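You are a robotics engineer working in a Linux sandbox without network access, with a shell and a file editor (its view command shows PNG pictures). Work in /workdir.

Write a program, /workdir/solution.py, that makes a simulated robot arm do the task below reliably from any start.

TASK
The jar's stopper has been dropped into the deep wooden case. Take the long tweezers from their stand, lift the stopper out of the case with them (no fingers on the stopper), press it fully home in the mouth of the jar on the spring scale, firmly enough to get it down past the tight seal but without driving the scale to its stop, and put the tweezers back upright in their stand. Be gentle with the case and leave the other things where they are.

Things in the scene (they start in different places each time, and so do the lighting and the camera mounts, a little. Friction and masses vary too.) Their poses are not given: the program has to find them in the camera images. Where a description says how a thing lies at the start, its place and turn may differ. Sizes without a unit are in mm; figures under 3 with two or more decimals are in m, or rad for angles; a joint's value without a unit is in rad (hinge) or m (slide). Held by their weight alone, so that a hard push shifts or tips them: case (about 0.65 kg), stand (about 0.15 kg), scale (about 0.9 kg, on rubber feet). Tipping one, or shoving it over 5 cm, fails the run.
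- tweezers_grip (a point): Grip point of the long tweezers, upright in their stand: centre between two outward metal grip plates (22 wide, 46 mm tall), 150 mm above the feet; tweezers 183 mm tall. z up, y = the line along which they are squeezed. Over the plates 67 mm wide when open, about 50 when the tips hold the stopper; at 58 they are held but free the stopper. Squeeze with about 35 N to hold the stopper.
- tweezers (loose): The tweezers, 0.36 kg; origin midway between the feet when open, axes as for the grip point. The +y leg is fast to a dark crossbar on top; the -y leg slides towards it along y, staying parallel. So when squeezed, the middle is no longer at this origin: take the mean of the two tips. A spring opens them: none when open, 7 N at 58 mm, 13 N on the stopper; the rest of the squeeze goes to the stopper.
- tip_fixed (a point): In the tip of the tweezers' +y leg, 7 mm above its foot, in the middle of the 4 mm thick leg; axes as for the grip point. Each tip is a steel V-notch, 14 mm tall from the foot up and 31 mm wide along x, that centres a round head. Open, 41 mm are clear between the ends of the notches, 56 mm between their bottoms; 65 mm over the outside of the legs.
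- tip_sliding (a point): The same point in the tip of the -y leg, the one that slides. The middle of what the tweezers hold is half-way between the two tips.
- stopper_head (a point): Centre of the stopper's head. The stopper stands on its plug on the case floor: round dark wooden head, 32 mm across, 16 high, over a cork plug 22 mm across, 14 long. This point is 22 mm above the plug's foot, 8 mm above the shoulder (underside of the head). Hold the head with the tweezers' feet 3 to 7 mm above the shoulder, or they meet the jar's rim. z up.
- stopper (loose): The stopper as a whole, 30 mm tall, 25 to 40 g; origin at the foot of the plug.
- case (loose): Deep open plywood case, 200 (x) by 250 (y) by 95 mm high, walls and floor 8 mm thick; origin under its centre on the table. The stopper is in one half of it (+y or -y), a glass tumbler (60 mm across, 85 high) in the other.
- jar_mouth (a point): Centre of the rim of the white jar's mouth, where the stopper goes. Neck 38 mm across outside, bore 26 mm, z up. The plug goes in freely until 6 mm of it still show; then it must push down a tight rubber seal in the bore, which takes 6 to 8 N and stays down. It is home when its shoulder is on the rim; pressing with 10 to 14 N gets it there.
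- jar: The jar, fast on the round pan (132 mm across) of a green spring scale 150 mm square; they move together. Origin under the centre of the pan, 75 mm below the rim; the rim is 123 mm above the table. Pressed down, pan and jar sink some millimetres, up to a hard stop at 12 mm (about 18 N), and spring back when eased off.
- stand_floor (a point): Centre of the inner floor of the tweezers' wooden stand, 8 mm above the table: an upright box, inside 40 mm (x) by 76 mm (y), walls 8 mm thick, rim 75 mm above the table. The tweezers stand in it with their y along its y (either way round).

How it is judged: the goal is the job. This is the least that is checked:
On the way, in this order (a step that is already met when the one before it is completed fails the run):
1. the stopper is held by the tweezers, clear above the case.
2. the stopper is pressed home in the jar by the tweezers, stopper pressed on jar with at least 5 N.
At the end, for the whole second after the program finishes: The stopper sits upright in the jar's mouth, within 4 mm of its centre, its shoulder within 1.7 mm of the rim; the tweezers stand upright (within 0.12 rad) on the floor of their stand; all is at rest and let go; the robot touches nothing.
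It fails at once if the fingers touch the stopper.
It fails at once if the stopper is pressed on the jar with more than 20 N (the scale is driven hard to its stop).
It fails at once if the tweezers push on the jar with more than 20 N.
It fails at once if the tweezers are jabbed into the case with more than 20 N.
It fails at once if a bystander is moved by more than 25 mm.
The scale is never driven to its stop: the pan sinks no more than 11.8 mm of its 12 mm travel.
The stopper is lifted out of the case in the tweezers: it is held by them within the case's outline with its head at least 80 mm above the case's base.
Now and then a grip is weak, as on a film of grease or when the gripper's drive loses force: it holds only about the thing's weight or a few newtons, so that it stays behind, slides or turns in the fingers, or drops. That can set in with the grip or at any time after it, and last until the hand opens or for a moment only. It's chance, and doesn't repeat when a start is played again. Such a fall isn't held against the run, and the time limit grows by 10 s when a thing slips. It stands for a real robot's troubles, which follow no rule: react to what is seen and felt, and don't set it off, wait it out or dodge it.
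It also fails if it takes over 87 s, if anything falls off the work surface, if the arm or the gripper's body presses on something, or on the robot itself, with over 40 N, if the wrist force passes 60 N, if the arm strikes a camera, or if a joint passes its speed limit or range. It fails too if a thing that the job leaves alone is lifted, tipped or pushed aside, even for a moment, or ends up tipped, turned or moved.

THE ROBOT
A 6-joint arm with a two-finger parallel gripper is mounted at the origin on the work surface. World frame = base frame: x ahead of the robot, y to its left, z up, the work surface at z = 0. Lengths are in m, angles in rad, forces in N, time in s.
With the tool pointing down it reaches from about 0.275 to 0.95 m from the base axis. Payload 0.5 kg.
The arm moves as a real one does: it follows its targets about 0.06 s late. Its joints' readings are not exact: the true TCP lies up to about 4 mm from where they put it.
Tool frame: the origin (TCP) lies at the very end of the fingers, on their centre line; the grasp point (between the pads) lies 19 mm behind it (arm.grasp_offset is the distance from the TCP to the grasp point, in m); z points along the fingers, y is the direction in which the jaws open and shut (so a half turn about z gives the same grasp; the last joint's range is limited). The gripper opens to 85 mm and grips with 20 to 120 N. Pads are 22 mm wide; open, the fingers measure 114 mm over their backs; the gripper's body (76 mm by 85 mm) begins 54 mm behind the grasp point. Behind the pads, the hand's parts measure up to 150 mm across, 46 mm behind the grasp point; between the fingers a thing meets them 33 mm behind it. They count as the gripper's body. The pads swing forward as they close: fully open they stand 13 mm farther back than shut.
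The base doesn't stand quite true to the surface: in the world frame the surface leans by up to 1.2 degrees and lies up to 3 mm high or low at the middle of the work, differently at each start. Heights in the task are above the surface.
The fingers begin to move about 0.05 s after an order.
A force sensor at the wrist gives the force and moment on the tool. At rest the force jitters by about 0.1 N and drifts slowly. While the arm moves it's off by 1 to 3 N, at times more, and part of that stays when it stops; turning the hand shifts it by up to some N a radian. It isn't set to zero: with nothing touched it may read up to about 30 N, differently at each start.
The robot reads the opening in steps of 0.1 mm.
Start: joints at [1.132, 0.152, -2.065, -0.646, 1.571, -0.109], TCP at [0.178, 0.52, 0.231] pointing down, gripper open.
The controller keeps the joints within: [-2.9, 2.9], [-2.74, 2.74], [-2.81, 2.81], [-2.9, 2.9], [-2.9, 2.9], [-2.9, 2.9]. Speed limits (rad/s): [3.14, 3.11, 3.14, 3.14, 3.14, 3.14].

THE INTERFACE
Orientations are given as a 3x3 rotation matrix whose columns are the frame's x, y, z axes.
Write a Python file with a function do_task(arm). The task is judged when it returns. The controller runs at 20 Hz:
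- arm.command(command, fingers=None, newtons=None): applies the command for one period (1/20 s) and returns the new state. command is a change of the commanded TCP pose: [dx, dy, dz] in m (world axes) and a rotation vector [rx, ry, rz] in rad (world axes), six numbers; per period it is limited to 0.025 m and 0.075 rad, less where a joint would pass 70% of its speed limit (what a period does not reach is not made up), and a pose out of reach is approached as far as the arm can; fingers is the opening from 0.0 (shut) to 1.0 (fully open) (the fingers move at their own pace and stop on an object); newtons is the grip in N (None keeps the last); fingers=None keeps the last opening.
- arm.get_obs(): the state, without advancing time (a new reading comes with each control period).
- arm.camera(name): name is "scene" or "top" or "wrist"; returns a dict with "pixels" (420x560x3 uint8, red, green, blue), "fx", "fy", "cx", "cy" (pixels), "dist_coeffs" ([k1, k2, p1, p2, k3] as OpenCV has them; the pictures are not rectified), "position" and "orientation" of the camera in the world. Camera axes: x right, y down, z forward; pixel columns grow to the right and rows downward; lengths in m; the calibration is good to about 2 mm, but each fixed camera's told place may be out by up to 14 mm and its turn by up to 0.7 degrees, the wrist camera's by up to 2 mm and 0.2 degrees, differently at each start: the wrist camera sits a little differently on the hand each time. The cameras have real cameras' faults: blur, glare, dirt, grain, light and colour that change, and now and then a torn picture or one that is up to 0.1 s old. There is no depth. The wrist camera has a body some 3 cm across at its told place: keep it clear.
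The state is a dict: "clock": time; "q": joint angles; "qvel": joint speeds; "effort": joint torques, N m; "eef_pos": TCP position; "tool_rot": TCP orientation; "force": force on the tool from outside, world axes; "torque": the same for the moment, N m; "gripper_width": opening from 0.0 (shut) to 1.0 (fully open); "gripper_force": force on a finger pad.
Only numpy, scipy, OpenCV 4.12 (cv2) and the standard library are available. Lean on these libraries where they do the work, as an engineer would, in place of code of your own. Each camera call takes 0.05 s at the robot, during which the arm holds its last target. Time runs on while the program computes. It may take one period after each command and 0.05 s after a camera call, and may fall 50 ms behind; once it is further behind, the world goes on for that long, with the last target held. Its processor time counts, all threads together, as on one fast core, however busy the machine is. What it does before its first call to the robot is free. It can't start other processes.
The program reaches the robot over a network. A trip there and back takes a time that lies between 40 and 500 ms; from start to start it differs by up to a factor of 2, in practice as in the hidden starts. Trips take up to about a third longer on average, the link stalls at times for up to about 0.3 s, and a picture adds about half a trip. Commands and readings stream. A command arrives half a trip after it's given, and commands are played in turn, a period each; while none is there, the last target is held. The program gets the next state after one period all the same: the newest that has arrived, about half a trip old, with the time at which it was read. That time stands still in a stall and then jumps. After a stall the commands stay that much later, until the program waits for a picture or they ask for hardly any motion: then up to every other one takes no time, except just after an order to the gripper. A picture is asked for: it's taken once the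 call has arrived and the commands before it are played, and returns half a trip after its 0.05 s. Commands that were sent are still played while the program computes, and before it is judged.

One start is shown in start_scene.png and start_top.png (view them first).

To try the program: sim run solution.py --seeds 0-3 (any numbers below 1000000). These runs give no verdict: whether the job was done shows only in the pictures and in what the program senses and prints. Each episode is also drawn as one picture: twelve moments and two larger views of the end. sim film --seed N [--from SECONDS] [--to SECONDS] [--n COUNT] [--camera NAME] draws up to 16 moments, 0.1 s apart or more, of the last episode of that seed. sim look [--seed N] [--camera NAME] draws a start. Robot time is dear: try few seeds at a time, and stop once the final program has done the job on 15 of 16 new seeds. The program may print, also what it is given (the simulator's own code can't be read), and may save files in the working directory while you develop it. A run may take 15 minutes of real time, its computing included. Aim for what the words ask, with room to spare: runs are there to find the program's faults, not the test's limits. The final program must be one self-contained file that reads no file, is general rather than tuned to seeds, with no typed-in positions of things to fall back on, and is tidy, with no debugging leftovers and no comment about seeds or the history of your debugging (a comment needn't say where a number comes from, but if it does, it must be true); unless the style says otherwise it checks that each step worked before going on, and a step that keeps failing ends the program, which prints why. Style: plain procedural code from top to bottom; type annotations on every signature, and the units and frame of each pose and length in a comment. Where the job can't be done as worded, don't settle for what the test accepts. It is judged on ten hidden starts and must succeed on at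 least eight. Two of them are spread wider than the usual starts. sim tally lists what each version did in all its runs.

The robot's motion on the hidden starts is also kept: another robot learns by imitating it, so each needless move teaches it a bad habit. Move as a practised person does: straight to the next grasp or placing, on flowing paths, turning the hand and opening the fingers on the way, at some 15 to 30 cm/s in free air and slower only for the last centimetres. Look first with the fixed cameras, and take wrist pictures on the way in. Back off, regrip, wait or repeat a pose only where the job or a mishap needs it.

View /workdir/start_scene.png

View /workdir/start_top.png

```bash
cd /workdir; ls -la; sim --help; sim run --help; sim look --help; sim film --help; nproc; python3 -c "import cv2, scipy, numpy; print(cv2.__version__, scipy.__version__, numpy.__version__)"
```

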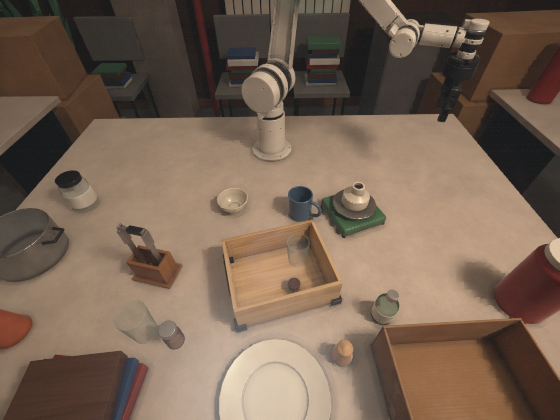

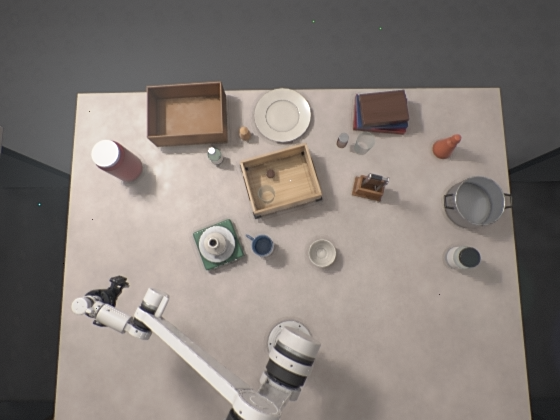

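```text
total 576
drwxr-xr-x  3 agent agent   4096 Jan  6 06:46 .
drwxr-xr-x 23 root  root    4096 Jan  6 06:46 ..
drwxr-xr-x  2 agent agent   4096 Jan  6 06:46 pics
-rw-r--r--  1 agent agent 304276 Jan  1  1970 start_scene.png
-rw-r--r--  1 agent agent 267224 Jan  1  1970 start_top.png
usage: sim [-h] {run,look,film,tally} ...

positional arguments:
  {run,look,film,tally}

options:
  -h, --help            show this help message and exit
usage: sim run [-h] [--seeds SEEDS] [--film] program

positional arguments:
  program

options:
  -h, --help     show this help message and exit
  --seeds SEEDS
  --film
usage: sim look [-h] [--seed SEED] [--camera CAMERA]

options:
  -h, --help       show this help message and exit
  --seed SEED
  --camera CAMERA
usage: sim film [-h] [--seed SEED] [--from START] [--to STOP] [--n N]
                [--camera CAMERA]

options:
  -h, --help       show this help message and exit
  --seed SEED
  --from START
  --to STOP
  --n N
  --camera CAMERA
4
4.12.0 1.16.1 2.3.5
```

```bash
cd /workdir; ls pics; for s in 0 1 2; do for c in scene top wrist; do sim look --seed $s --camera $c; done; done; ls pics; sim tally
```

```text
picture: /workdir/pics/look_1.png
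picture: /workdir/pics/look_2.png
picture: /workdir/pics/look_3.png
picture: /workdir/pics/look_4.png
picture: /workdir/pics/look_5.png
picture: /workdir/pics/look_6.png
picture: /workdir/pics/look_7.png
picture: /workdir/pics/look_8.png
picture: /workdir/pics/look_9.png
look_1.png
look_2.png
look_3.png
look_4.png
look_5.png
look_6.png
look_7.png
look_8.png
look_9.png
no runs yet
```

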